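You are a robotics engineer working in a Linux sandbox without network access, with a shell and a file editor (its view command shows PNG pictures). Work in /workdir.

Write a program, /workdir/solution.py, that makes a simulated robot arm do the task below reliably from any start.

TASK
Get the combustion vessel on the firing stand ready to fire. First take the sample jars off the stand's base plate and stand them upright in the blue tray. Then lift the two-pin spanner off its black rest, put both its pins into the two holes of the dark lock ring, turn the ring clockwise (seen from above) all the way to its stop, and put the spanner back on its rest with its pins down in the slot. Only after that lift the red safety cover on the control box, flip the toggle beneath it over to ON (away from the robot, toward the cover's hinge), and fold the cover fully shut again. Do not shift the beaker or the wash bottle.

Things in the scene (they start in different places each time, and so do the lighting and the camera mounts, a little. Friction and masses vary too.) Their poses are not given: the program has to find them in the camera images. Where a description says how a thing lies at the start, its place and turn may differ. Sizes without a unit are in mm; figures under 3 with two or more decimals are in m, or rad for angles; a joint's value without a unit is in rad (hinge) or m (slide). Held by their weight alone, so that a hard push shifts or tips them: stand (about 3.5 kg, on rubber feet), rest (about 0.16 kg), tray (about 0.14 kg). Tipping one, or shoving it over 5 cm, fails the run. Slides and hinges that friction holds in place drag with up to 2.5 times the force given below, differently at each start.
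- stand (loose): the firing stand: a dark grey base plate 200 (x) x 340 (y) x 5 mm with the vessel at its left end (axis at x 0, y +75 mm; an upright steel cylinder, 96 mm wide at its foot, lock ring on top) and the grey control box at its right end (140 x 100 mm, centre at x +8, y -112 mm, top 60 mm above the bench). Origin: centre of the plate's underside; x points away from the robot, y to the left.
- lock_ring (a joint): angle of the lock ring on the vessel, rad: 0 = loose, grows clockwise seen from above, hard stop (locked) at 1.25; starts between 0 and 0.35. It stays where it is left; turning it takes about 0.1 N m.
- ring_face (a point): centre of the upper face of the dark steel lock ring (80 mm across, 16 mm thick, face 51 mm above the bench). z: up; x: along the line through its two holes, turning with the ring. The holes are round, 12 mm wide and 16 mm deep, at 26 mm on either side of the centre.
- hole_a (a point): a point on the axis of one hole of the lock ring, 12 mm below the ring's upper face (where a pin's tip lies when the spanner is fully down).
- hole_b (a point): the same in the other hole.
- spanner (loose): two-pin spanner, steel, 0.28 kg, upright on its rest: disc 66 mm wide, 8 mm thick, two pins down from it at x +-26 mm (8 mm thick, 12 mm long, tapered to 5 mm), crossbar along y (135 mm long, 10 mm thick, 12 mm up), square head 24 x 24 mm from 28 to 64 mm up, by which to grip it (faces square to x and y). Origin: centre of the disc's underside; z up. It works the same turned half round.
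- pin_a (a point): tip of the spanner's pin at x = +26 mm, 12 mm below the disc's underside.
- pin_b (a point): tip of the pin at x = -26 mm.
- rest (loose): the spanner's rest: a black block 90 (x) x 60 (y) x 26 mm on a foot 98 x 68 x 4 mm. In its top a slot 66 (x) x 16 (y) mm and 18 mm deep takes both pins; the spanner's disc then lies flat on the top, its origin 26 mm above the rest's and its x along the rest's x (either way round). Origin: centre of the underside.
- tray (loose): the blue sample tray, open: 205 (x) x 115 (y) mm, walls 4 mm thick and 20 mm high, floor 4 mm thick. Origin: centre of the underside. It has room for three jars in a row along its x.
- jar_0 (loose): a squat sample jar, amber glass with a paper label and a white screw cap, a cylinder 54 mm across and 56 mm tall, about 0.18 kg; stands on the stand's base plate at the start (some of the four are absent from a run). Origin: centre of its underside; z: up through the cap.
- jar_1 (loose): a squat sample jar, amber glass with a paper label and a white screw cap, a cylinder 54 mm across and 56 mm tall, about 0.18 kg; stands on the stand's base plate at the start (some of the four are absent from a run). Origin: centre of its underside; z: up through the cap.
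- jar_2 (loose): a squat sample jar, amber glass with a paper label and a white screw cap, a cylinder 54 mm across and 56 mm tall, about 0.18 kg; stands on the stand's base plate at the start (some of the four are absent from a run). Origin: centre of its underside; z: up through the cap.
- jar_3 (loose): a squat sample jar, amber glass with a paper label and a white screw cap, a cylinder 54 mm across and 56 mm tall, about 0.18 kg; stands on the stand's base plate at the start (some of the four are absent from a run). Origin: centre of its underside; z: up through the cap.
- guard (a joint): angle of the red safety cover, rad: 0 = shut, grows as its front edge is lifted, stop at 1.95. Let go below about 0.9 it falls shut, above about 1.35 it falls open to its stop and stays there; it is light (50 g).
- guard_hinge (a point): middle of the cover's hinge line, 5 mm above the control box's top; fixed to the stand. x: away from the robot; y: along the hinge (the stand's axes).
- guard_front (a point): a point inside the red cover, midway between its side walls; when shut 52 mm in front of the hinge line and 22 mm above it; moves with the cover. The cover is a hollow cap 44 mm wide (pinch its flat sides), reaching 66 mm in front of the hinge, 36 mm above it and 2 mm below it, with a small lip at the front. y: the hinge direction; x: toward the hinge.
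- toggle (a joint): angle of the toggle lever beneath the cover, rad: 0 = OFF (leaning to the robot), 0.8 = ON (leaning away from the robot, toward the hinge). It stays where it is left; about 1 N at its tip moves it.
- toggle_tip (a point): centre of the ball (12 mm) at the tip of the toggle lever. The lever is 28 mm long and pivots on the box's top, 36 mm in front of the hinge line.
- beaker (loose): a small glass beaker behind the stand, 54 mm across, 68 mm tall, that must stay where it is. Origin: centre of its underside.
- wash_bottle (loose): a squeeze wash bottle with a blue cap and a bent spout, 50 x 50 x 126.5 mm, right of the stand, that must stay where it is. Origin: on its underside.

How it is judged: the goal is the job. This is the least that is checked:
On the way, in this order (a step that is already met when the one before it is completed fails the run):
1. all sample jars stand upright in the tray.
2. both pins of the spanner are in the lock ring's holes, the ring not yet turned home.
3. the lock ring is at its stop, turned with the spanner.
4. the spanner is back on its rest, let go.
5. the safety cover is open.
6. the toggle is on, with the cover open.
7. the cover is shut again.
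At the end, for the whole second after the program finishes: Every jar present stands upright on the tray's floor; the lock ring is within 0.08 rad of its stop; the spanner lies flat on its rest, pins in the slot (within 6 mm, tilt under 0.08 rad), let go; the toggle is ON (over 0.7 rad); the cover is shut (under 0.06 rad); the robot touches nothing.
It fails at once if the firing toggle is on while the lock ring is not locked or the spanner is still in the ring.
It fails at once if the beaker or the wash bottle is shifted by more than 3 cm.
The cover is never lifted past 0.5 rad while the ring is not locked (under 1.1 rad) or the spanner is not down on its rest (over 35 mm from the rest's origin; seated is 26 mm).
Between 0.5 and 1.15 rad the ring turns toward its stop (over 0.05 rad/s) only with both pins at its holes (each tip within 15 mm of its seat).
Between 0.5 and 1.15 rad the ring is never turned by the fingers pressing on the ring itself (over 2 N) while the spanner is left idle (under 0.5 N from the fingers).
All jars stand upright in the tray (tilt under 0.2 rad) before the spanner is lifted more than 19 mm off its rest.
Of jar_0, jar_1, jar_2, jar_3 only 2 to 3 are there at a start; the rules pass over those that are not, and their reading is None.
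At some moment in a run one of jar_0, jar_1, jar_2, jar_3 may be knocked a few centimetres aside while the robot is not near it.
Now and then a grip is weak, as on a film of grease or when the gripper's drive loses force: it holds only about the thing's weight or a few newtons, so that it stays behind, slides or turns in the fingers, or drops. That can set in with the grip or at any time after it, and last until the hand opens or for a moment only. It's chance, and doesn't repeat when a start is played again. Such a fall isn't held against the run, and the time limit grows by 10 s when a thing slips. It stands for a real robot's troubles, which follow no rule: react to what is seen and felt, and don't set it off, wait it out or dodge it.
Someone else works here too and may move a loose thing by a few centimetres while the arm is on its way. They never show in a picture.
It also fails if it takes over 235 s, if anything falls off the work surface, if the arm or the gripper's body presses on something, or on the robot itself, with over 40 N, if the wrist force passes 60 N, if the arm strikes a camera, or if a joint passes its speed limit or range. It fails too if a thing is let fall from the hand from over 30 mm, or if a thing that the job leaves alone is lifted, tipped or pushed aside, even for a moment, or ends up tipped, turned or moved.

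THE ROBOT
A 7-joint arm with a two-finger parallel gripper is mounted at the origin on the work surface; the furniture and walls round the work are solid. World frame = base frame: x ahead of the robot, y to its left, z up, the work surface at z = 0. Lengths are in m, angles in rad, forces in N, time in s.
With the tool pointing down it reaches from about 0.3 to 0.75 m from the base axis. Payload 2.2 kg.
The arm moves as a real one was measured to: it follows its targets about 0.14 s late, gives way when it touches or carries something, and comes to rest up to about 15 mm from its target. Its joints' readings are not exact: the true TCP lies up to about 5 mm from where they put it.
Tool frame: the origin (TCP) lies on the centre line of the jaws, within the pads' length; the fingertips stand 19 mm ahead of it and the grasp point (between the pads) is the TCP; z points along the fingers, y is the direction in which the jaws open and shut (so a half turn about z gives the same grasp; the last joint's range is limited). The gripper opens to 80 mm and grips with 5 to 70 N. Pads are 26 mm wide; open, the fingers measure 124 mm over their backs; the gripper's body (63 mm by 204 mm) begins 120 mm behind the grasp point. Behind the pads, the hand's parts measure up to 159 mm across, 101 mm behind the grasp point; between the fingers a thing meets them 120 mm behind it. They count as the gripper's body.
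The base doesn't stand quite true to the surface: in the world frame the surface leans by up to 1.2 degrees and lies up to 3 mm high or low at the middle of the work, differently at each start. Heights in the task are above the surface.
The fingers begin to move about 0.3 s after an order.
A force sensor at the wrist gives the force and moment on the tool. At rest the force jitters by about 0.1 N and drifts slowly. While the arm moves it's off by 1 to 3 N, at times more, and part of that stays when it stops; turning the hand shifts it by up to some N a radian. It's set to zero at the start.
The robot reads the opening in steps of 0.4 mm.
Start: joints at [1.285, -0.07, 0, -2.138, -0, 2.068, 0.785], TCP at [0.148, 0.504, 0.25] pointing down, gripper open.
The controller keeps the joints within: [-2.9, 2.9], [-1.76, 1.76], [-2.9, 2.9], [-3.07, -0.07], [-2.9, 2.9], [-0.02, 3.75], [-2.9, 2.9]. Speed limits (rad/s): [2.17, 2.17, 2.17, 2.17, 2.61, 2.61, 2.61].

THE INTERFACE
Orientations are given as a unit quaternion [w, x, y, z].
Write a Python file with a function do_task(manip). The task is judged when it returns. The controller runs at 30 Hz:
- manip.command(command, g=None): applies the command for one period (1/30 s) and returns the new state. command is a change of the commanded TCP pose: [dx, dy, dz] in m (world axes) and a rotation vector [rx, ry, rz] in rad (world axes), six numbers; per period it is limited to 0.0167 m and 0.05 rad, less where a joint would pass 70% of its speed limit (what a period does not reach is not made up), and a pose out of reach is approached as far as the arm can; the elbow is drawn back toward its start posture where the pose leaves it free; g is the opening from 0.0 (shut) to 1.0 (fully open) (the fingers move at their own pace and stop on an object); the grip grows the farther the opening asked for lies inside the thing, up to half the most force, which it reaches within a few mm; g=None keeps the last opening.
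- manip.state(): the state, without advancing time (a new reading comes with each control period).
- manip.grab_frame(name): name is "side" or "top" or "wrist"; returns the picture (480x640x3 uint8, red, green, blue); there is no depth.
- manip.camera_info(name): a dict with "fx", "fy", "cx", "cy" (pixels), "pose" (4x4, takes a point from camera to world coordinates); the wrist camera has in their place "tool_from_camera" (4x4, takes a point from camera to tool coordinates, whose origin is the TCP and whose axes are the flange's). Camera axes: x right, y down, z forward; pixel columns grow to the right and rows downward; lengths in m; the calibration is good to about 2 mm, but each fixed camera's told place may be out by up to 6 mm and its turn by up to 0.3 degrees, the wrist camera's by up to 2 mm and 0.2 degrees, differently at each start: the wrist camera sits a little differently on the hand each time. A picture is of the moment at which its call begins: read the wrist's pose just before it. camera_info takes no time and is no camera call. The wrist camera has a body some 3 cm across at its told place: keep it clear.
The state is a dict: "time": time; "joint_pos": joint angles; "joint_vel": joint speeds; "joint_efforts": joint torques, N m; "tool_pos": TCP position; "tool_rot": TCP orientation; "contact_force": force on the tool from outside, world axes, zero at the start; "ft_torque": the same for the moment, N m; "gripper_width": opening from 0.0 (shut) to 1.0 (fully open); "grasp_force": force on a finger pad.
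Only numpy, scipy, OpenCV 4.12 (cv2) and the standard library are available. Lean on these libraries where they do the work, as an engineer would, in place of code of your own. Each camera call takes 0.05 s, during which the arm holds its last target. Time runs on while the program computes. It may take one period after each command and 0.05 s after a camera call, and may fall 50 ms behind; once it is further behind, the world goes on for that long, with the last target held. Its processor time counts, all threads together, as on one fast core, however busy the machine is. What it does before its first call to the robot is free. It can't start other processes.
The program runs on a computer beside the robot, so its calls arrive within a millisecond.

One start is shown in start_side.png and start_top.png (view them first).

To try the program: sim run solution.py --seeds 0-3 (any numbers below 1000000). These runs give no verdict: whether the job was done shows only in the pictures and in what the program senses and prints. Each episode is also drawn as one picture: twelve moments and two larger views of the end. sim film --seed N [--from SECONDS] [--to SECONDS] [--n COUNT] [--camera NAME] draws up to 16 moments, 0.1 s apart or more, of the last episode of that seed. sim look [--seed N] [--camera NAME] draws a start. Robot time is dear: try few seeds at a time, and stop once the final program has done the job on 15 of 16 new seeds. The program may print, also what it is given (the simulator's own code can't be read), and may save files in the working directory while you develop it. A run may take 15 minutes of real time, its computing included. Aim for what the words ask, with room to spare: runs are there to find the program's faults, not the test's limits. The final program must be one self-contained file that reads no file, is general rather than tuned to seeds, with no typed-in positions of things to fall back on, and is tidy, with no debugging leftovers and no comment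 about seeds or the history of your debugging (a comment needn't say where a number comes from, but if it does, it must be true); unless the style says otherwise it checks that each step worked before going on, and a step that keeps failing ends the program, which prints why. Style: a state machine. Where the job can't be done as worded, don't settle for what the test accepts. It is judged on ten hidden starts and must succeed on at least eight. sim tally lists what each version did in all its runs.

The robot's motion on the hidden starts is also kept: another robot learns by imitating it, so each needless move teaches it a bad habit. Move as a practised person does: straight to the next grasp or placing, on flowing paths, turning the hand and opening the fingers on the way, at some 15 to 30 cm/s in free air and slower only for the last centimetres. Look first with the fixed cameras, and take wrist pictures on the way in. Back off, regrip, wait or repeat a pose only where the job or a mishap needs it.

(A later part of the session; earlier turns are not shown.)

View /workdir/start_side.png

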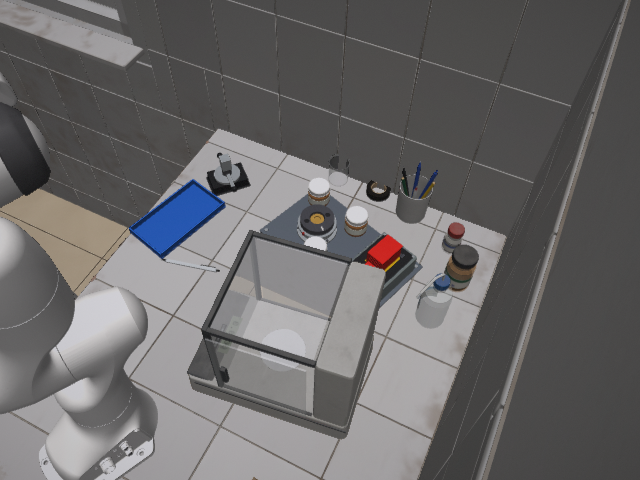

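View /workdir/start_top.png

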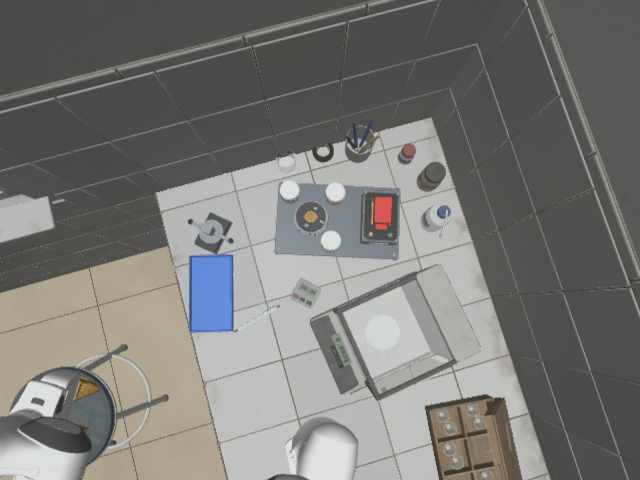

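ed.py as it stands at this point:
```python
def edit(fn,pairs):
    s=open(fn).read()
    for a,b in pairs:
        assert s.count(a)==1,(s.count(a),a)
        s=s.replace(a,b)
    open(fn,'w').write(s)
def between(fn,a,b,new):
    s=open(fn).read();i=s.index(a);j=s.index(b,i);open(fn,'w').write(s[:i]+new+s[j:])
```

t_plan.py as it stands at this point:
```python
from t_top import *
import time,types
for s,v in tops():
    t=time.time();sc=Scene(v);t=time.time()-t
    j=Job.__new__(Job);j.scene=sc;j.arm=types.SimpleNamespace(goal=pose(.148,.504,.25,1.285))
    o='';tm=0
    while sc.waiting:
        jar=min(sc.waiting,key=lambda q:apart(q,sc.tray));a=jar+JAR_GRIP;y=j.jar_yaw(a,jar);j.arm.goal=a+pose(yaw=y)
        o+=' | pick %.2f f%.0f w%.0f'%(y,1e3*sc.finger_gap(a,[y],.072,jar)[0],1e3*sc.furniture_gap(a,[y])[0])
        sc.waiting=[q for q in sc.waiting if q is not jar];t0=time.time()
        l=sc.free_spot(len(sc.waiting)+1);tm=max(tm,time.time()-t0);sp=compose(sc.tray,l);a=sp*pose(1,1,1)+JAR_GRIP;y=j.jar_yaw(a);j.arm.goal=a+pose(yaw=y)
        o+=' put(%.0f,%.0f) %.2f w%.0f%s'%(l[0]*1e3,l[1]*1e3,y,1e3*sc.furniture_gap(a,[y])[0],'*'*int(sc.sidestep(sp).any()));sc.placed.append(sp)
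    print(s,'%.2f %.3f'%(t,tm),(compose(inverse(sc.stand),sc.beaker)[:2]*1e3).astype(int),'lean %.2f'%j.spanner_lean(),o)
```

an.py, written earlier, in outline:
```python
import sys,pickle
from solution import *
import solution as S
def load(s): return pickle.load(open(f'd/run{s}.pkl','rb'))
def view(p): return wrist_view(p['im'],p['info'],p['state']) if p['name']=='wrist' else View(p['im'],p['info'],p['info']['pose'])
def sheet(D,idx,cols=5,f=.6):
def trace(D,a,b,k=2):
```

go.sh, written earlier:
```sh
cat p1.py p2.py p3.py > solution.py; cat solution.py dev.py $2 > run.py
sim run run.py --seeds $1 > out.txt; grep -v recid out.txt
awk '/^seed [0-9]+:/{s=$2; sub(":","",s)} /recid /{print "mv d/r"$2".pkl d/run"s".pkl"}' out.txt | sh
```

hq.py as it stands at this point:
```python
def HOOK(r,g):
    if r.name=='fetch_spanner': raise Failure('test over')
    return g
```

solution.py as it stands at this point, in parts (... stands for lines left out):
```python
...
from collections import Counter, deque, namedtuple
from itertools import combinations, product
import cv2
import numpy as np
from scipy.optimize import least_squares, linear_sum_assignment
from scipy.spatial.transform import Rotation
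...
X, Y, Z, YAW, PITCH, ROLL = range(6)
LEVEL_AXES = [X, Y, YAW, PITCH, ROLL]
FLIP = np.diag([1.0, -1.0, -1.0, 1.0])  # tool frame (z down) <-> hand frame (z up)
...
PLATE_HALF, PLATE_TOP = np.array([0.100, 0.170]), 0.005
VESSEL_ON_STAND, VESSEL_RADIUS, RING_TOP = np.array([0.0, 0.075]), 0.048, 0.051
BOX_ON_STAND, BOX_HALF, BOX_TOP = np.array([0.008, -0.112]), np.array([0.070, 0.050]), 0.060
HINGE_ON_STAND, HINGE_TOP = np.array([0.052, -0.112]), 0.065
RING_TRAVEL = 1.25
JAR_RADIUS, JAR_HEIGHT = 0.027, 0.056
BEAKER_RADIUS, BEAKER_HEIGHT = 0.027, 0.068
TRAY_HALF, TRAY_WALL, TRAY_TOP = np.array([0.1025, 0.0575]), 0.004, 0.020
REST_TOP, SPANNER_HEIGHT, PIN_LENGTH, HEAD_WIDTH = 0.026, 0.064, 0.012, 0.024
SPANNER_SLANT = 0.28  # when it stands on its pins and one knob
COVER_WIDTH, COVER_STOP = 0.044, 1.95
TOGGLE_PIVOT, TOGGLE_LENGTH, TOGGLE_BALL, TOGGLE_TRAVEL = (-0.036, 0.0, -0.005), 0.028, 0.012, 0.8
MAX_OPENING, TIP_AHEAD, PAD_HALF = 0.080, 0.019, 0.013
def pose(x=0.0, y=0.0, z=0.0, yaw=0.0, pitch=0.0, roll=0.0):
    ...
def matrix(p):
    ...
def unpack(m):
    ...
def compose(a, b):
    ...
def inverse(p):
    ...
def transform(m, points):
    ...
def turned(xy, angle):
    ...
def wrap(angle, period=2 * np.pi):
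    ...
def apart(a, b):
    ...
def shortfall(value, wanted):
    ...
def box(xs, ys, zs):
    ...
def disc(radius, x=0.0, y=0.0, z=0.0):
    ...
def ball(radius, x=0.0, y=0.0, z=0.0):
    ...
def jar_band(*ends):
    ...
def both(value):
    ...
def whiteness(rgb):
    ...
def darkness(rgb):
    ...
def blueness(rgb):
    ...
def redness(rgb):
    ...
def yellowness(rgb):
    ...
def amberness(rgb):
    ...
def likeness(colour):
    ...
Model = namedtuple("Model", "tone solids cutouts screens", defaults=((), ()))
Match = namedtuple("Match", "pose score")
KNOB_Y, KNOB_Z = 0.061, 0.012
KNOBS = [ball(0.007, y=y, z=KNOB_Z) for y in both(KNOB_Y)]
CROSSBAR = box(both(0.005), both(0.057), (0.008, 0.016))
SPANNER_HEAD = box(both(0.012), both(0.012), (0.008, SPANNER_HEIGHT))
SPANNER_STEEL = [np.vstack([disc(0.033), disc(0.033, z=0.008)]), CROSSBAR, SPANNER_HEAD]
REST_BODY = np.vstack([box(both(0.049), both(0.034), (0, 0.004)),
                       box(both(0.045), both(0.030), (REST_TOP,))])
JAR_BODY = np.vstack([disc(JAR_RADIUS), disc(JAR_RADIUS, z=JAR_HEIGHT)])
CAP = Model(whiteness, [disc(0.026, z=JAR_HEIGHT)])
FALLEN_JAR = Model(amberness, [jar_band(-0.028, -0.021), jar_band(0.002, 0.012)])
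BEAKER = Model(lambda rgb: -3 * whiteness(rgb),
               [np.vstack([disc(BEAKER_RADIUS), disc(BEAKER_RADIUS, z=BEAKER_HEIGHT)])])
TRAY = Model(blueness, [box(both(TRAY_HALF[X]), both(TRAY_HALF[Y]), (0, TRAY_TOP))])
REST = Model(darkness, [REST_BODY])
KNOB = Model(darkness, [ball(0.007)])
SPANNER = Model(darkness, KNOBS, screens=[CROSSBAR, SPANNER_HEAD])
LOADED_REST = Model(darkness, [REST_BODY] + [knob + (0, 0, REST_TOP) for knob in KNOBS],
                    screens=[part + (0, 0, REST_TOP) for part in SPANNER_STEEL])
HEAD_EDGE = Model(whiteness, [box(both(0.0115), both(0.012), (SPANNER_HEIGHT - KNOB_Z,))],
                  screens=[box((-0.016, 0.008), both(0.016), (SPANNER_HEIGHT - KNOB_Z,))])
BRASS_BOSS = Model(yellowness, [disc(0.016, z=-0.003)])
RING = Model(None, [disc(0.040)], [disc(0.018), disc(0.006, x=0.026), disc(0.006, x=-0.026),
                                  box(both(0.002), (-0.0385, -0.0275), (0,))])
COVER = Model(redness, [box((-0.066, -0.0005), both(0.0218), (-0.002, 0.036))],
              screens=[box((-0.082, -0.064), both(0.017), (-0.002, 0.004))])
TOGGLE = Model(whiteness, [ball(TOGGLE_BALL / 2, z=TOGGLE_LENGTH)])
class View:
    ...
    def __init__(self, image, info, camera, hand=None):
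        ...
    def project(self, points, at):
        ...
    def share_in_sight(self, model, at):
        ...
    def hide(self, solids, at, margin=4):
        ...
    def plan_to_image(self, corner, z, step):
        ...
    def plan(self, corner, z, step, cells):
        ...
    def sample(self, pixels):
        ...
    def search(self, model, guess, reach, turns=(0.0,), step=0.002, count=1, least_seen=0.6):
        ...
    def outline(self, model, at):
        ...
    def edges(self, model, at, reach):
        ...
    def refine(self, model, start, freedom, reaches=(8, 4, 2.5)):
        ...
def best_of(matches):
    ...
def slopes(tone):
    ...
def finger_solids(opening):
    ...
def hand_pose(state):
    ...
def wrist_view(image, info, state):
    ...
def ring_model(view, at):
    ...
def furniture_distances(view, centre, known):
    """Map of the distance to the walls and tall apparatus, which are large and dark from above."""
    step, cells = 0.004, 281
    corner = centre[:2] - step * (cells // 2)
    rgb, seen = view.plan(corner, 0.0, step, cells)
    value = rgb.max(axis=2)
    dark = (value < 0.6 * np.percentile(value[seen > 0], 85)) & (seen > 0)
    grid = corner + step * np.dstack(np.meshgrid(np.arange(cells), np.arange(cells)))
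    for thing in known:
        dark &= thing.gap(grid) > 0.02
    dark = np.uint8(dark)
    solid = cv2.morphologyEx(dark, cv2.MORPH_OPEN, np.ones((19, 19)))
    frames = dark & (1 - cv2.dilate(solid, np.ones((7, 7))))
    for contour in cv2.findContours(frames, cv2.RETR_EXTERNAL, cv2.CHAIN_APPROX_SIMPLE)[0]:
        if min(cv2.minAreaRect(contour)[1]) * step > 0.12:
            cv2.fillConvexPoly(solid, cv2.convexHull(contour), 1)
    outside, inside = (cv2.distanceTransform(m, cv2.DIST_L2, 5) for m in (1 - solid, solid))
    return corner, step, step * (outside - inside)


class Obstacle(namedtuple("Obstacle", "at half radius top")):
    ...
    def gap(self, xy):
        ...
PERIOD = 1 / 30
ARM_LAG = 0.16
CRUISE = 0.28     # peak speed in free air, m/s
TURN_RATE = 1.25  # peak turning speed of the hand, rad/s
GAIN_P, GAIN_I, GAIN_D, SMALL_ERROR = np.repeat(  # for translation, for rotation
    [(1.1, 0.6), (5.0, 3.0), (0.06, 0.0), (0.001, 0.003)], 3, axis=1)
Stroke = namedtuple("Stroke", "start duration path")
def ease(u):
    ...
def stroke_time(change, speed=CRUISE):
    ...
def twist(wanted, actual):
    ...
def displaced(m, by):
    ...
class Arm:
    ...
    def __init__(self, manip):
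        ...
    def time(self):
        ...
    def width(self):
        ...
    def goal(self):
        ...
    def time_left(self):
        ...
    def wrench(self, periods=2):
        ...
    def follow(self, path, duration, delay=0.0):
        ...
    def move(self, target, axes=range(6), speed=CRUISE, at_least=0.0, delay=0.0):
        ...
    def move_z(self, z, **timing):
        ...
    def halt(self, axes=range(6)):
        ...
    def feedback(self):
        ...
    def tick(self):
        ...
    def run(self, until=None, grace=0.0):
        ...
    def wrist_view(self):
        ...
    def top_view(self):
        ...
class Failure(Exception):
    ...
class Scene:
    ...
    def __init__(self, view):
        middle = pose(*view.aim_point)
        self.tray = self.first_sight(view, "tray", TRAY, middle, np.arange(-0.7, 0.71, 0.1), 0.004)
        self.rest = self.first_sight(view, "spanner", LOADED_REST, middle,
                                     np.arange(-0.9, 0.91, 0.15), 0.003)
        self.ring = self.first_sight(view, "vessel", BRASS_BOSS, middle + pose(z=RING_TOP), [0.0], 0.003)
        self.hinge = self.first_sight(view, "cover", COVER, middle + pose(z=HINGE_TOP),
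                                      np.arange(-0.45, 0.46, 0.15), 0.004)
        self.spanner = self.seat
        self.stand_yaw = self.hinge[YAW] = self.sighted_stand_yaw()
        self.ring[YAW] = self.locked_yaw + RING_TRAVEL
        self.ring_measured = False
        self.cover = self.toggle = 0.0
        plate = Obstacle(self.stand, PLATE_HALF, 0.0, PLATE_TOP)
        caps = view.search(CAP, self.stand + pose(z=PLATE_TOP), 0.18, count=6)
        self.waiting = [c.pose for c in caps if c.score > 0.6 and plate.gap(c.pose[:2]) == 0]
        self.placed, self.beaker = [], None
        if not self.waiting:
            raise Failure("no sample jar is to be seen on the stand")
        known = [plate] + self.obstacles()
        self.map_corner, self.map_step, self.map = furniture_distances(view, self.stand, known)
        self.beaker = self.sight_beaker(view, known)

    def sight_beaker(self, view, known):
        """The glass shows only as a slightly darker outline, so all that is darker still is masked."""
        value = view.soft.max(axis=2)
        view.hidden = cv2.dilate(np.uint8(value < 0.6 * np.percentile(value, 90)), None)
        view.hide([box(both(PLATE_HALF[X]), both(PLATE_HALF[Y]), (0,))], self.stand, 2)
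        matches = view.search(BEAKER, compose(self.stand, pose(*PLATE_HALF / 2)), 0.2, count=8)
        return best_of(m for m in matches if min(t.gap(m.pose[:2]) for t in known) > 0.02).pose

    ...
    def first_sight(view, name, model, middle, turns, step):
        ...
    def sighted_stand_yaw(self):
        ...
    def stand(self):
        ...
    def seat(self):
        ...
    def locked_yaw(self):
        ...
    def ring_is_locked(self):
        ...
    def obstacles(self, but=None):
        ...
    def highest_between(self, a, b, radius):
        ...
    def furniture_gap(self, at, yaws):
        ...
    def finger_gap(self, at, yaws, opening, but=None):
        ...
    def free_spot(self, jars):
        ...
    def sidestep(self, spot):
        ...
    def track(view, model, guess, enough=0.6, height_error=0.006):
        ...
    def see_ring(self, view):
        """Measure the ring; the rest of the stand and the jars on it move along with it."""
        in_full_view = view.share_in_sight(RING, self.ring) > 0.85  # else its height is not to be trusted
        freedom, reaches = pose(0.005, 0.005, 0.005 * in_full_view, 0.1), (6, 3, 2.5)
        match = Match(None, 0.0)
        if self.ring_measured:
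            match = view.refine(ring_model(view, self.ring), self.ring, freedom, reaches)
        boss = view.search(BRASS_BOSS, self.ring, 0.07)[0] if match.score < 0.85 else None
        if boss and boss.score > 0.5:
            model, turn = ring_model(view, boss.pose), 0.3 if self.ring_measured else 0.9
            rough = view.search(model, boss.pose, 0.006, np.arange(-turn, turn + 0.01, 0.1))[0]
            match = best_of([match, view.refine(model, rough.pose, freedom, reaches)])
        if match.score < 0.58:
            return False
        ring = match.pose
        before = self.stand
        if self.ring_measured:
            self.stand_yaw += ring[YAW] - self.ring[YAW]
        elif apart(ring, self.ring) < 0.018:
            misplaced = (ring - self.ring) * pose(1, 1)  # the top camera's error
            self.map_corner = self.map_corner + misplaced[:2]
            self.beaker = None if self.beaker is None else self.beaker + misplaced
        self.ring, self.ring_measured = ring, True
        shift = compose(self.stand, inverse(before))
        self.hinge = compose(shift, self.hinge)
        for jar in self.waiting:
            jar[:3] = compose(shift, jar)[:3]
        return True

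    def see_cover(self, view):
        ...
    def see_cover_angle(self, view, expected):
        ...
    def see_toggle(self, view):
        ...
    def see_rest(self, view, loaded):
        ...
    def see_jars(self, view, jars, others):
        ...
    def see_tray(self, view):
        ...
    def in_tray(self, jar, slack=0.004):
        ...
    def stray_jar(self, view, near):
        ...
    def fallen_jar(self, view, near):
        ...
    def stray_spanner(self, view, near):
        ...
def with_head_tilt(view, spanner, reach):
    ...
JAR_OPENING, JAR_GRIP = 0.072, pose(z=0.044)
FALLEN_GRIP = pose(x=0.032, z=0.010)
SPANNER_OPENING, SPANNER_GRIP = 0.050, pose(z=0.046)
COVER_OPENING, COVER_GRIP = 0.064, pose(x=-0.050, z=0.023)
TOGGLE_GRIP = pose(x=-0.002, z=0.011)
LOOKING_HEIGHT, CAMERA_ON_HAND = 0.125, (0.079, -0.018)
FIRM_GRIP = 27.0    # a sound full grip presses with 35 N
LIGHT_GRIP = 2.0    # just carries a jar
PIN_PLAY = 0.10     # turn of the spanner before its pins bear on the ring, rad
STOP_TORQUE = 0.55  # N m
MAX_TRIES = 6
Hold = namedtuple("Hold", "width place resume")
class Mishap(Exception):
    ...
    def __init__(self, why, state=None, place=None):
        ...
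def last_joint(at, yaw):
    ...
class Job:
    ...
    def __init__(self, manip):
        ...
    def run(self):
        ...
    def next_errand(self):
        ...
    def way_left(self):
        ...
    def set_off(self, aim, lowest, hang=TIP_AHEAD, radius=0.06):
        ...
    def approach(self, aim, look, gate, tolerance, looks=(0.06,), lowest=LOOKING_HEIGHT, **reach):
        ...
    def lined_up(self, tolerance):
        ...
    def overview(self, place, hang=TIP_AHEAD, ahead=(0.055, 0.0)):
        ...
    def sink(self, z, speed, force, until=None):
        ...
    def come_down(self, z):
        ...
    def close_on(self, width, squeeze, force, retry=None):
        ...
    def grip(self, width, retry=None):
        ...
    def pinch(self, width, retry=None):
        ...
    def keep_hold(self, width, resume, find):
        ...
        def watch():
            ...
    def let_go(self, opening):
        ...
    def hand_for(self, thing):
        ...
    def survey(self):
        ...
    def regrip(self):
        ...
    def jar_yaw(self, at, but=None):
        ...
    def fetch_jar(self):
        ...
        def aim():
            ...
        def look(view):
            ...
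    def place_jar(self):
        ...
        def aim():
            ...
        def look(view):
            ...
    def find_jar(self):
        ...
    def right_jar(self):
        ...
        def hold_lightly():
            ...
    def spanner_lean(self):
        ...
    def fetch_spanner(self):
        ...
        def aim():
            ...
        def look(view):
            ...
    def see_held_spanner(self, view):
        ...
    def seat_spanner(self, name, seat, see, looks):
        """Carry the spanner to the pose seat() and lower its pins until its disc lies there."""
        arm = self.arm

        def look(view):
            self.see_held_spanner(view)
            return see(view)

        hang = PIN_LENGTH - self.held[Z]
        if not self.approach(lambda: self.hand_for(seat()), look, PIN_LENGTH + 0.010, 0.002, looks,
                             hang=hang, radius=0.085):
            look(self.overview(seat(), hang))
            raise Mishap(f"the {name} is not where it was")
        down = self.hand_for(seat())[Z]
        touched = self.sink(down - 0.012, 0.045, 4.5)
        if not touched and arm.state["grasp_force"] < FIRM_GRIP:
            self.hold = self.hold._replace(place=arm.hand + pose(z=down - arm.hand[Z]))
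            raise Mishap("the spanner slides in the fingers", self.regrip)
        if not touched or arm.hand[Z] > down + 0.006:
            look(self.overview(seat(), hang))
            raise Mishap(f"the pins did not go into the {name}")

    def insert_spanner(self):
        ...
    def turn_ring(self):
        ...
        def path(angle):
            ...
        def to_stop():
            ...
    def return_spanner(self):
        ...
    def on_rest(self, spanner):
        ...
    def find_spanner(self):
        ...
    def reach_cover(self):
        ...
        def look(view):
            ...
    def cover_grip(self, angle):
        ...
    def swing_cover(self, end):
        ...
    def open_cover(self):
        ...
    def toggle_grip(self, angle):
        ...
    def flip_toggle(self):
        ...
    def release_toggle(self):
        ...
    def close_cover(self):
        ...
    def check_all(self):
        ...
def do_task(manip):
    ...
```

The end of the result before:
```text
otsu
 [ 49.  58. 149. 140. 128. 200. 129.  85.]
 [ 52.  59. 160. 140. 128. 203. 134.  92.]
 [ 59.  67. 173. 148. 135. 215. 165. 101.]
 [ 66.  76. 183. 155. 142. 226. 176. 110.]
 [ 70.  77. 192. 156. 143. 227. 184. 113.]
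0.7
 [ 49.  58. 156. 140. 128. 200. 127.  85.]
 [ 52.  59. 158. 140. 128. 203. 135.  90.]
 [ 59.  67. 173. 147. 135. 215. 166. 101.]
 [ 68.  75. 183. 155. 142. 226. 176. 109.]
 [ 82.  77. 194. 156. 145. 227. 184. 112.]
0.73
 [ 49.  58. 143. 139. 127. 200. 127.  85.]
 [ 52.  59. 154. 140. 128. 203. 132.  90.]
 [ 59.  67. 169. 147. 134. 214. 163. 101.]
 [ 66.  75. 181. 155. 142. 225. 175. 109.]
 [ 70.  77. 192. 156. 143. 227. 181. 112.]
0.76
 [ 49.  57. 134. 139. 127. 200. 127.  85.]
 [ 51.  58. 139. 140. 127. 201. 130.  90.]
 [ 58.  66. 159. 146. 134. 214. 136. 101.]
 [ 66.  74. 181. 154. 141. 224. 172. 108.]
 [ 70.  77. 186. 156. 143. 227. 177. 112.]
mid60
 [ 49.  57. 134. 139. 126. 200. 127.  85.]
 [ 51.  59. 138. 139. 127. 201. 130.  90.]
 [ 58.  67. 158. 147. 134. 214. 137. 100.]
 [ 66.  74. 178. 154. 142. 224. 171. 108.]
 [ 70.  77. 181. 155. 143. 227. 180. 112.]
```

```bash
cd /workdir && cat > e18.py <<'EOF'
from ed import *
edit('p1.py',[('''    value = rgb.max(axis=2)
    dark = (value < 0.6 * np.percentile(value[seen > 0], 85)) & (seen > 0)''','''    value = cv2.medianBlur(rgb.max(axis=2), 3)
    dark = (value < np.percentile(value[seen > 0], [15, 85]).mean()) & (seen > 0)''')])
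edit('p3.py',[('''        return best_of(m for m in matches if min(t.gap(m.pose[:2]) for t in known) > 0.02).pose
''','''        behind = [m for m in matches if compose(inverse(self.stand), m.pose)[X] > 0]
        return best_of(m for m in behind if min(t.gap(m.pose[:2]) for t in known) > 0.02).pose
''')])
EOF
python3 e18.py; cat p1.py p2.py p3.py p4.py > solution.py; python3 t_plan.py | grep -E '^(205|214|234|211|233)'; md5sum solution.py; sim run solution.py --seeds 100,300-302
```

```text
205 0.46 0.010 [136 105] lean 0.00  | pick -0.25 f12 w124 put(40,-20) 0.00 w24 | pick 0.30 f13 w31 put(-8,20) -0.10 w44 | pick -1.05 f11 w48 put(-64,0) 0.00 w68
211 0.46 0.018 [155  38] lean 0.00  | pick -0.10 f12 w141 put(64,0) -0.05 w42 | pick 0.95 f24 w8 put(0,0) 0.00 w64 | pick 0.35 f12 w144 put(-64,0) 0.00 w120
214 0.30 0.001 [163 103] lean 0.00  | pick -0.15 f13 w86 put(40,0) 0.00 w83 | pick 0.40 f13 w72 put(-32,0) 0.05 w111
233 0.44 0.002 [178 108] lean 0.00  | pick 0.35 f13 w49 put(40,0) 0.00 w43 | pick 0.00 f14 w102 put(-32,0) 0.00 w43
234 0.39 0.009 [157 140] lean 0.00  | pick -0.15 f12 w122 put(56,0) 0.00 w17 | pick 0.10 f11 w33 put(0,-20) 0.05 w73 | pick 1.15 f12 w112 put(-64,0) 0.05 w67
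3c6c3a011fd11096f45629db13ab5be8  solution.py
seed 100: ran (48.92 s, 0.23 s of it while the program computed)
  peaks (forces smoothed over 0.04 s; joint_speed as a share of its limit): {'wrist_N': 7.41, 'joint_speed': 0.43}; upsets: ['jar_1 knocked at 6.8 s']
  printed:
    24.6 s, insert_spanner: the pins did not go into the ring
    47.5 s: ready to fire
seed 300: ran (58.36 s, 0.64 s of it while the program computed)
  peaks (forces smoothed over 0.04 s; joint_speed as a share of its limit): {'wrist_N': 8.92, 'joint_speed': 0.55}; upsets: ['tray was moved 15 mm at 2.1 s']
  printed:
    5.3 s, place_jar: the grip is weak
    57.0 s: ready to fire
seed 301: ran (44.91 s, 0.36 s of it while the program computed)
  peaks (forces smoothed over 0.04 s; joint_speed as a share of its limit): {'wrist_N': 5.48, 'joint_speed': 0.48}; upsets: ['tray was moved 23 mm at 2.0 s']
  printed:
    5.4 s, place_jar: the grip is weak
    43.5 s: ready to fire
seed 302: ran (52.29 s, 0.39 s of it while the program computed)
  peaks (forces smoothed over 0.04 s; joint_speed as a share of its limit): {'wrist_N': 8.27, 'joint_speed': 0.54}; upsets: ['tray was moved 35 mm at 2.1 s']
  printed:
    11.1 s, place_jar: the grip is weak
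    50.9 s: ready to fire
seed 100 drawn, picture: /workdir/pics/film_92_100.png
seed 300 drawn, picture: /workdir/pics/film_92_300.png
seed 301 drawn, picture: /workdir/pics/film_92_301.png
seed 302 drawn, picture: /workdir/pics/film_92_302.png
4 run
```

```bash
cd /workdir && sed -i "s/fetch_spanner/return_spanner/" hq.py; sh go.sh 100 hq.py; python3 an.py 100 | grep -v -e CAP -e TRAY;python3 -c "
from an import *
D=load(100);sheet(D,[i for i,p in enumerate(D['pics']) if 'spanner' in p['phase']],4,.75);t=[e[0] for e in D['ev'] if e[1]=='insert_spanner'][0];trace(D,t+2.3,t+4.2,2)"
```

View /workdir/pics/a.png

```text
seed 100: ran (30.24 s, 0.34 s of it while the program computed)
  peaks (forces smoothed over 0.04 s; joint_speed as a share of its limit): {'wrist_N': 5.88, 'joint_speed': 0.43}; upsets: ['jar_1 knocked at 6.8 s']
  printed:
    24.7 s, insert_spanner: the pins did not go into the ring
    Stopped: test over
    end 28.8
seed 100 drawn, picture: /workdir/pics/film_93_100.png
1 run
0.00 survey
0.33 fetch_jar
4.79 place_jar
8.32 touch 12.3 mm above target; off [ 0.   0.   0.  -0.1 -1.2  1.3]
8.78 fetch_jar
12.68 place_jar
16.51 touch 18.6 mm above target; off [ 0.   0.   0.  -1.5 -3.4 -0.1]
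16.96 fetch_spanner
19.56 insert_spanner
23.34 touch 19.7 mm above target; off [ 0.   0.   0.  -3.3  2.   4.7]
24.79 insert_spanner
26.81 touch 14.3 mm above target; off [ 0.   0.   0.   0.  -1.6  1.1]
26.81 turn_ring
28.77 return_spanner
0 0.0 LOADED_REST [368.6 307.8   0.  129.8   0.    0. ] 1.00
0 0.0 BRASS_BOSS [582.6  11.7  51.    0.    0.    0. ] 1.00
0 0.0 COVER [ 657.2 -167.7   65.   112.6    0.     0. ] 1.00
1 3.0 RING [ 579.9   19.8   49.5 -550.6    0.     0. ] 0.77
2 3.6 RING [ 580.1   19.3   43.7 -546.4    0.     0. ] 0.91
6 10.8 RING [ 579.    18.1   43.7 -539.     0.     0. ] 0.69
6 10.8 RING [ 579.1   18.    43.7 -539.3    0.     0. ] 0.70
7 11.5 RING [ 577.8   20.5   43.7 -517.2    0.     0. ] 0.63
7 11.5 RING [ 577.2   21.1   43.7 -515.5    0.     0. ] 0.74
11 17.9 LOADED_REST [375.7 310.4   8.8 173.3   0.    0. ] 0.26
11 17.9 LOADED_REST [357.8 312.4  -6.  130.2   0.    0. ] 0.75
12 18.2 LOADED_REST [360.7 312.7  -3.2 127.7   0.    0. ] 0.86
12 18.2 LOADED_REST [360.7 312.7  -3.2 127.3   0.    0. ] 0.85
13 21.5 SPANNER [ 500.8  117.4   80.9 -301.     1.4   -2.1] 1.00
13 21.5 HEAD_EDGE [ 500.8  117.4   92.9 -301.    28.6   -2.1] 1.00
13 21.5 RING [ 580.2   18.7   43.7 -557.7    0.     0. ] 0.53
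13 21.5 RING [ 581.2   17.    43.7 -607.4    0.     0. ] 0.65
14 21.7 SPANNER [ 538.    68.3   81.2 -412.9   25.7   -0.5] 1.00
14 21.7 HEAD_EDGE [ 538.3   68.2   93.2 -412.9   27.6   -0.5] 1.00
14 21.7 RING [ 580.9   19.1   41.9 -545.     0.     0. ] 0.60
14 21.7 RING [ 580.7   19.4   38.5 -520.7    0.     0. ] 0.61
15 22.1 SPANNER [ 565.    31.5   80.2 -519.1   13.2   -0.3] 0.97
15 22.1 HEAD_EDGE [ 565.2   31.5   92.2 -519.1   11.7   -0.3] 1.00
15 22.1 RING [ 580.2   21.2   38.5 -571.5    0.     0. ] 0.72
15 22.1 RING [ 580.2   21.2   38.5 -571.     0.     0. ] 0.73
16 24.7 SPANNER [ 535.9   48.7  181.3 -577.4   29.2   -2.2] 1.00
16 24.7 HEAD_EDGE [ 536.2   48.5  193.3 -577.4   37.7   -2.2] 1.00
16 24.7 RING [ 579.3   21.2   44.3 -548.8    0.     0. ] 0.98
17 24.8 SPANNER [ 535.9   48.6  181.6 -577.8   37.3   -1.9] 1.00
17 24.8 HEAD_EDGE [ 536.3   48.4  193.6 -577.8   37.    -1.9] 1.00
17 24.8 RING [ 579.3   21.2   44.1 -545.7    0.     0. ] 0.98
18 25.0 SPANNER [ 535.1   48.2  180.3 -577.8   36.8   -2.2] 1.00
18 25.0 HEAD_EDGE [ 535.5   48.   192.3 -577.8   36.7   -2.2] 1.00
18 25.0 RING [ 579.4   21.1   43.7 -546.1    0.     0. ] 0.97
19 25.4 SPANNER [ 555.6   33.2  149.3 -570.     9.5    2.8] 1.00
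19 25.4 HEAD_EDGE [ 555.7   33.1  161.3 -570.     7.5    2.8] 1.00
19 25.4 RING [ 579.9   20.9   43.7 -578.8    0.     0. ] 0.80
19 25.4 RING [ 579.9   20.9   43.7 -578.8    0.     0. ] 0.80
21.86 insert_s 0 [ 546.    55.8  128.  -448.8   -6.1    2. ] [ 17.5 -15.9  -0.5 -74.8 -10.2  -2. ] [-0.9  1.  -3.1] 0.01 w21.8 g14.0 F35.0
21.93 insert_s 0 [ 551.4   48.4  127.9 -475.    -8.4    2.5] [ 16.6 -14.6  -1.6 -65.9 -12.8  -2.4] [-1.3  0.9 -2.4] -0.00 w21.8 g14.0 F35.0
21.99 insert_s 0 [ 557.7   40.1  127.7 -501.7  -12.9    1.4] [ 13.8 -11.   -3.9 -44.5 -12.2  -1.4] [ 0.4 -0.8 -1.5] -0.03 w21.8 g14.0 F35.0
22.06 insert_s 0 [ 562.2   34.   126.6 -520.1  -15.5   -0.3] [ 11.9  -8.2  -6.4 -21.7 -12.    0.3] [ 0.2 -1.1 -2. ] -0.03 w21.8 g14.0 F35.0
22.18 insert_s 0 [ 566.1   28.1  122.7 -531.8  -15.3   -5.2] [ 10.1  -4.7  -8.   -3.1 -13.    5.3] [-0.8  0.2 -3. ] -0.02 w21.8 g14.0 F35.0
22.24 insert_s 0 [ 569.    25.5  120.  -535.6  -18.3   -6.3] [ 7.9 -2.6 -9.  -4.7 -9.8  6.4] [-0.2  0.5 -2.6] -0.02 w21.8 g14.0 F35.0
22.31 insert_s 0 [ 572.4   23.2  116.4 -539.5  -23.7   -5.4] [  4.6   0.1  -8.1 -13.9  -4.1   5.5] [ 0.5 -0.3 -2.5] -0.01 w21.8 g14.0 F35.0
22.38 insert_s 0 [ 574.1   22.1  112.1 -543.4  -26.    -5.1] [  2.9   1.7  -5.1 -22.1  -1.4   5.1] [ 0.1 -0.6 -3.1] -0.01 w21.8 g14.0 F35.0
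22.44 insert_s 0 [ 574.5   22.5  108.3 -548.6  -25.    -5.3] [  2.5   1.6  -1.5 -22.8  -2.2   5.3] [-0.6 -0.2 -3.5] -0.00 w21.8 g14.0 F35.0
22.51 insert_s 0 [ 575.    23.6  106.  -554.   -23.5   -5.1] [  2.    0.5   0.8 -18.   -3.7   5.2] [-0.5  0.5 -3.8] 0.00 w21.8 g14.0 F35.0
22.57 insert_s 0 [ 576.    24.7  105.4 -559.2  -23.5   -4. ] [  1.   -0.6   1.4 -12.7  -3.7   4. ] [-0.3  0.6 -3.1] -0.00 w21.8 g14.0 F35.0
22.64 insert_s 0 [ 577.2   25.3  106.1 -564.7  -24.6   -1.9] [-0.2 -1.2  0.6 -7.3 -2.6  2. ] [-0.5  0.6 -2.3] -0.01 w21.8 g14.0 F35.0
22.71 insert_s 0 [ 578.2   25.   106.7 -569.2  -25.8    0.1] [-1.2 -0.9 -0.6 -2.8 -1.4 -0.1] [-0.1  0.3 -2.6] -0.02 w21.8 g14.0 F35.0
22.77 insert_s 0 [ 578.7   24.3  106.8 -572.   -26.5    1.6] [-1.7 -0.2 -1.7 -0.  -0.7 -1.5] [-0.4  0.2 -3.2] -0.00 w21.8 g14.0 F35.0
22.84 insert_s 0 [ 578.7   23.7  106.7 -573.8  -25.8    2.3] [-1.7  0.4 -2.9  1.8 -1.4 -2.3] [-0.6  0.2 -2.9] -0.02 w21.8 g14.0 F35.0
22.91 insert_s 0 [ 578.7   23.7  106.6 -574.6  -25.1    3.1] [-1.6  0.3 -4.6  2.6 -2.  -3.1] [-0.5  0.3 -2.6] -0.01 w21.8 g14.0 F35.0
22.98 insert_s 0 [ 578.7   24.4  106.3 -574.6  -24.8    4.1] [-1.7 -0.3 -6.4  2.6 -2.4 -4.1] [-0.3  0.3 -2.4] -0.00 w21.8 g14.0 F35.0
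23.04 insert_s 0 [ 578.6   25.2  105.  -574.   -25.3    5.4] [-1.6 -1.1 -7.7  2.  -1.9 -5.3] [-0.2  0.5 -2.4] -0.01 w21.8 g14.0 F35.0
23.11 insert_s 0 [ 578.1   25.5  102.6 -573.6  -25.6    5.9] [-1.1 -1.4 -8.   1.6 -1.6 -5.8] [-0.4  0.4 -2.2] -0.01 w21.8 g14.0 F35.0
23.18 insert_s 0 [ 577.1   25.3   99.3 -573.8  -24.8    5.2] [-0.1 -1.2 -7.7  1.8 -2.4 -5.2] [-0.3  0.7 -3. ] -0.01 w21.8 g14.0 F35.0
23.24 insert_s 0 [ 576.3   24.7   96.  -574.6  -23.5    3.9] [ 0.7 -0.6 -7.3  2.6 -3.7 -3.9] [-0.5  0.5 -2.9] -0.01 w21.8 g14.0 F35.0
23.31 insert_s 0 [ 576.4   24.2   92.9 -575.2  -23.2    3.3] [ 0.6 -0.1 -7.2  3.2 -4.  -3.3] [-0.1  0.1  3.6] 0.02 w21.8 g14.0 F35.0
23.38 insert_s 1 [ 577.5   24.2   92.6 -575.   -26.1    5.4] [-0.3  0.   0.2  3.  -1.1 -5.4] [-0.9 -0.1  4.4] -0.03 w21.8 g14.0 F35.0
23.44 insert_s 1 [ 577.8   24.2   92.8 -574.   -27.     5.6] [-0.6  0.   2.4  2.  -0.2 -5.6] [-1.5  0.1  2. ] -0.02 w21.8 g14.0 F35.0
23.51 insert_s 1 [ 577.9   24.2   93.  -573.4  -27.5    5.3] [-0.7 -0.   7.6  1.4  0.3 -5.3] [-1.1  0.1  0.2] -0.01 w21.8 g14.0 F35.0
23.57 insert_s 1 [ 578.1   24.3   93.4 -573.2  -28.3    5.4] [-0.9 -0.1 15.7  1.2  1.1 -5.4] [-0.5  0.4 -3. ] -0.01 w21.8 g14.0 F35.0
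23.64 insert_s 1 [ 578.3   24.4   94.8 -573.   -28.4    4.9] [-1.1 -0.2 25.6  1.   1.2 -4.9] [-0.2  0.1 -4.8] 0.00 w21.8 g14.0 F35.0
23.71 insert_s 1 [ 578.2   24.5   99.5 -572.5  -25.9    2.4] [-1.  -0.3 34.6  0.5 -1.3 -2.4] [-0.3 -0.1 -5.4] -0.01 w21.8 g14.0 F35.0
```

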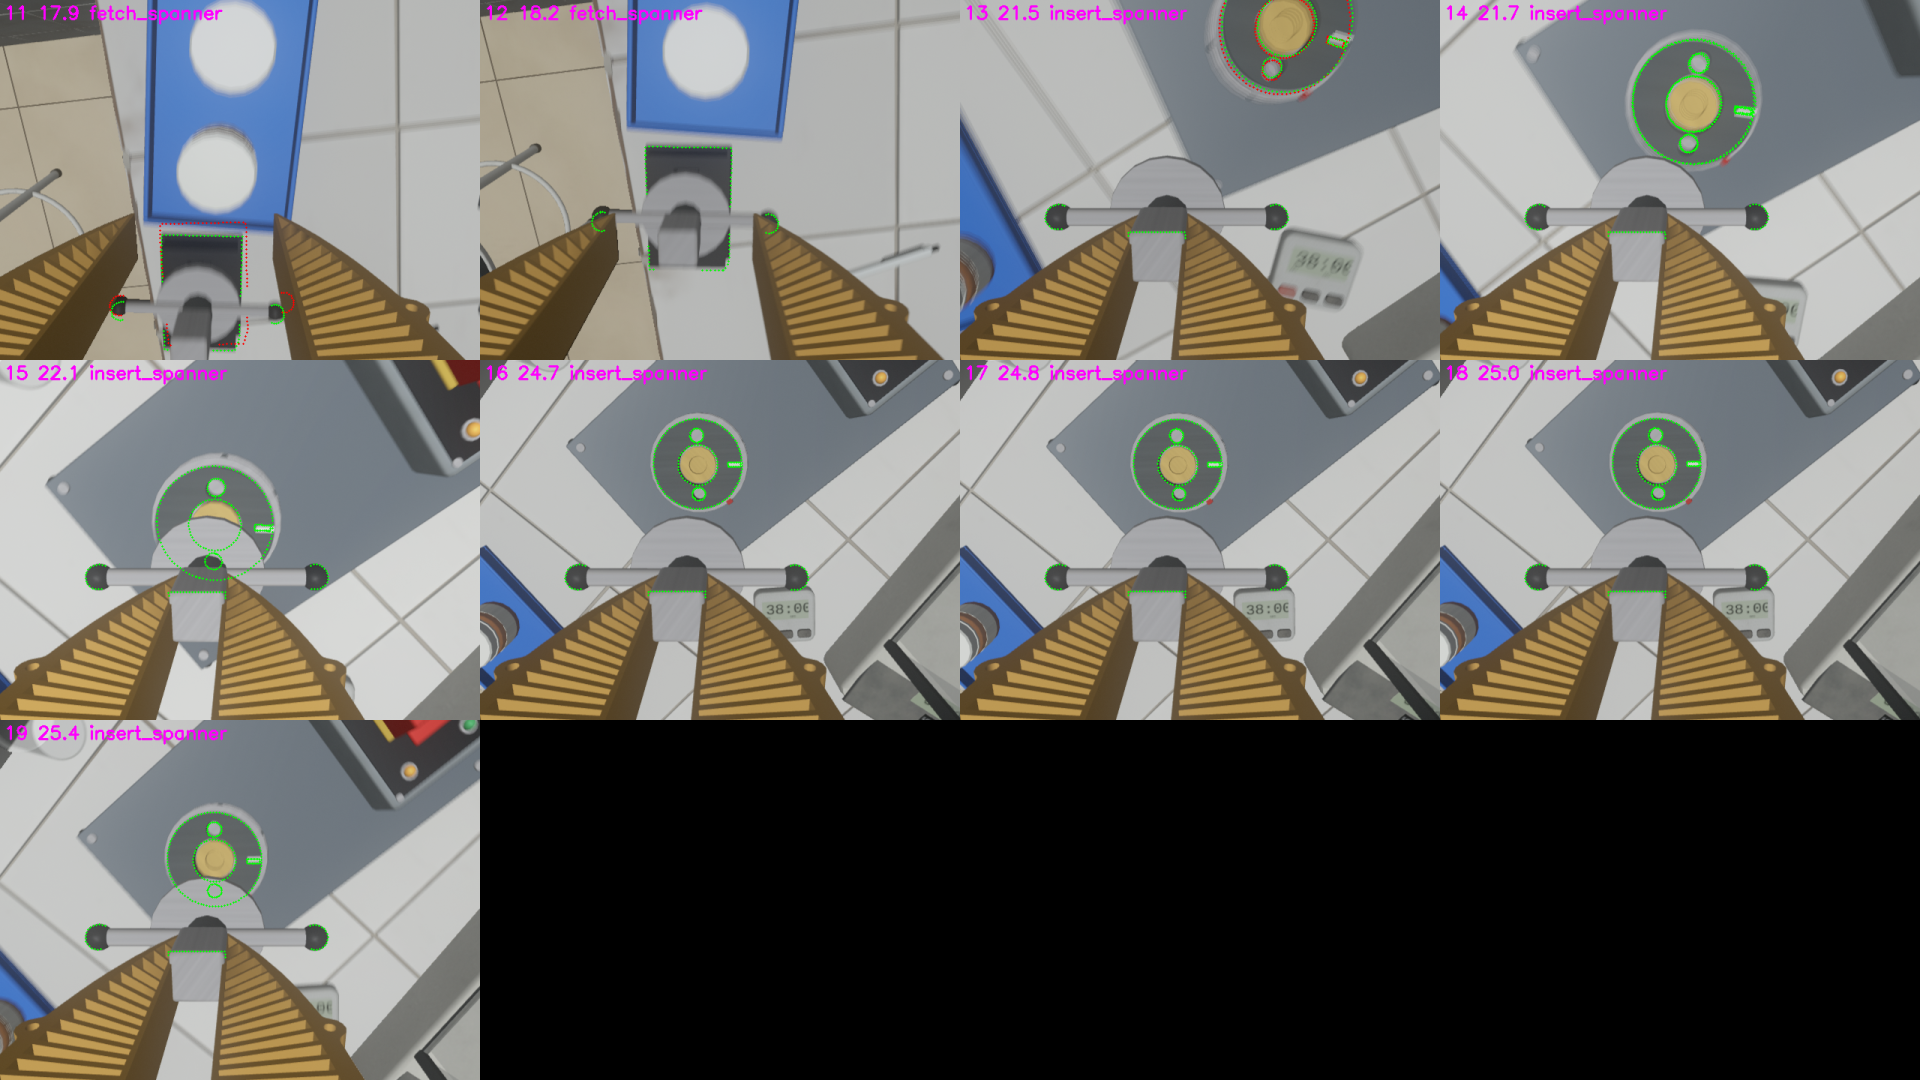

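```bash
cd /workdir && cat > e19.py <<'EOF'
from ed import *
edit('p3.py',[('''        ring = match.pose
''','''        ring = match.pose
        if in_full_view and match.score > self.best_ring_score:
            self.best_ring_score = match.score
        elif in_full_view:  # keep the height from the sharper picture
            ring[Z], freedom[Z] = self.ring[Z], 0.0
            ring = view.refine(ring_model(view, ring), ring, freedom, reaches).pose
'''),
('        self.ring_measured = False\n','        self.ring_measured, self.best_ring_score = False, 0.0\n')])
edit('p4.py',[('arm.hand[Z] > down + 0.006','arm.hand[Z] > down + 0.0075')])
EOF
python3 e19.py; cat p1.py p2.py p3.py p4.py > solution.py; cat > t_r.py <<'EOF'
from an import *
for s in (100,11,5,6,7,8,9,13,12):
    D=load(s);sc=Scene(view(D['pics'][0]));o=[]
    for p in D['pics']:
        if p['phase'] in('fetch_jar','insert_spanner'):
            v=view(p)
            for n,po,_ in p['fits']:
                if n=='SPANNER': v.hide(SPANNER_STEEL+KNOBS,po)
            ok=sc.see_ring(v);o.append('%.1f%s'%(sc.ring[Z]*1e3,'' if ok else 'x'))
    t=[e[0] for e in D['ev'] if e[1]=='turn_ring'][0];l=[l for l in D['log'] if l['time']>=t][0]
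    p=[p for p in D['pics'] if p['phase']=='insert_spanner'][-1];h=compose(inverse(hand_pose(p['state'])),p['fits'][0][1])
    print(s,*o,'| felt %.1f'%(compose(hand_pose(l),h)[Z]*1e3))
EOF
python3 t_r.py; md5sum solution.py; sim run solution.py --seeds 400-403
```

```text
100 49.5 43.7 43.7 43.7 43.7 43.7 43.7 44.3 44.3 44.3 44.3 | felt 46.1
11 51.0 40.8 40.8 40.8 40.8 40.8 40.8 40.8 40.8 41.8 41.8 41.8 41.8 | felt 43.2
5 51.0x 51.0x 48.2 48.2 49.1 49.1 49.1 | felt 46.8
6 51.0 50.1 50.1 50.1x 50.1 50.1 50.1 50.0 50.0 | felt 50.2
7 51.0 51.0 51.0 53.8 53.8 51.0 51.0 | felt 51.5
8 51.0 46.3 46.3x 46.3 46.3 46.3 46.3x 46.3x 46.3 46.3 46.3 | felt 46.4
9 51.0 45.5 45.5 45.5 45.5 44.3 44.3 44.3 44.3 | felt 45.4
13 51.0 51.0 47.7 47.7 50.6 50.6 50.6 50.6 50.6 | felt 47.7
12 51.0 51.0 49.5 49.7 49.7 49.7 49.7 | felt 49.3
0b8d9fad9e74b58ffd22ac005c6fe0e3  solution.py
seed 400: ran (42.33 s, 0.21 s of it while the program computed)
  peaks (forces smoothed over 0.04 s; joint_speed as a share of its limit): {'wrist_N': 8.44, 'joint_speed': 0.37}
  printed:
    40.9 s: ready to fire
seed 401: ran (47.9 s, 0.33 s of it while the program computed)
  peaks (forces smoothed over 0.04 s; joint_speed as a share of its limit): {'wrist_N': 8.39, 'joint_speed': 0.58}; upsets: ['tray was moved 19 mm at 1.9 s']
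  printed:
    46.5 s: ready to fire
seed 402: ran (51.91 s, 0.31 s of it while the program computed)
  peaks (forces smoothed over 0.04 s; joint_speed as a share of its limit): {'wrist_N': 8.42, 'joint_speed': 0.37}; upsets: ['tray was moved 20 mm at 2.0 s']
  printed:
    50.5 s: ready to fire
seed 403: ran (45.48 s, 0.2 s of it while the program computed)
  peaks (forces smoothed over 0.04 s; joint_speed as a share of its limit): {'wrist_N': 7.09, 'joint_speed': 0.45}; upsets: ['tray was moved 28 mm at 2.0 s', 'jar_1 knocked at 10.7 s']
  printed:
    44.1 s: ready to fire
seed 400 drawn, picture: /workdir/pics/film_97_400.png
seed 401 drawn, picture: /workdir/pics/film_97_401.png
seed 402 drawn, picture: /workdir/pics/film_97_402.png
seed 403 drawn, picture: /workdir/pics/film_97_403.png
4 run
```

View /workdir/pics/film_97_402.png

```bash
cd /workdir && sim run solution.py --seeds 404-407
```

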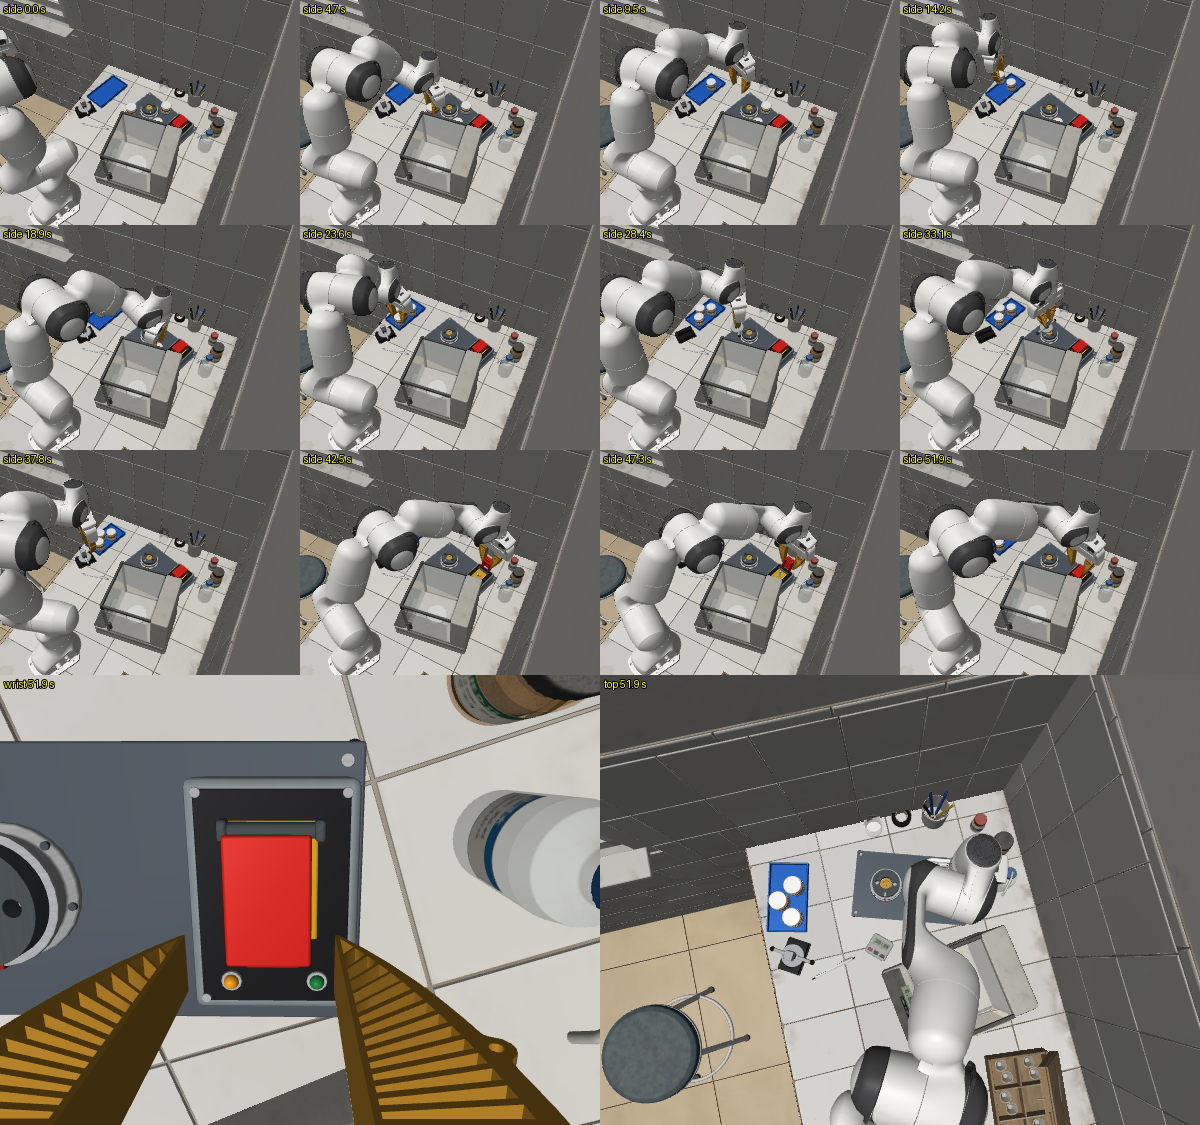

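```text
seed 404: ran (44.1 s, 0.28 s of it while the program computed)
  peaks (forces smoothed over 0.04 s; joint_speed as a share of its limit): {'wrist_N': 8.23, 'joint_speed': 0.38}; upsets: ['tray was moved 27 mm at 3.8 s']
  printed:
    42.7 s: ready to fire
seed 405: ran (44.18 s, 0.28 s of it while the program computed)
  peaks (forces smoothed over 0.04 s; joint_speed as a share of its limit): {'wrist_N': 7.63, 'joint_speed': 0.37}
  printed:
    42.8 s: ready to fire
seed 406: ran (46.83 s, 0.36 s of it while the program computed)
  peaks (forces smoothed over 0.04 s; joint_speed as a share of its limit): {'wrist_N': 7.02, 'joint_speed': 0.68}; upsets: ['jar_2 knocked at 19.5 s']
  printed:
    29.9 s, return_spanner: the spanner does not lie on its rest
    45.4 s: ready to fire
seed 407: ran (51.48 s, 0.17 s of it while the program computed)
  peaks (forces smoothed over 0.04 s; joint_speed as a share of its limit): {'wrist_N': 7.81, 'joint_speed': 0.51}; upsets: ['jar_2 knocked at 37.2 s']
  printed:
    50.1 s: ready to fire
seed 404 drawn, picture: /workdir/pics/film_101_404.png
seed 405 drawn, picture: /workdir/pics/film_101_405.png
seed 406 drawn, picture: /workdir/pics/film_101_406.png
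seed 407 drawn, picture: /workdir/pics/film_101_407.png
4 run
```

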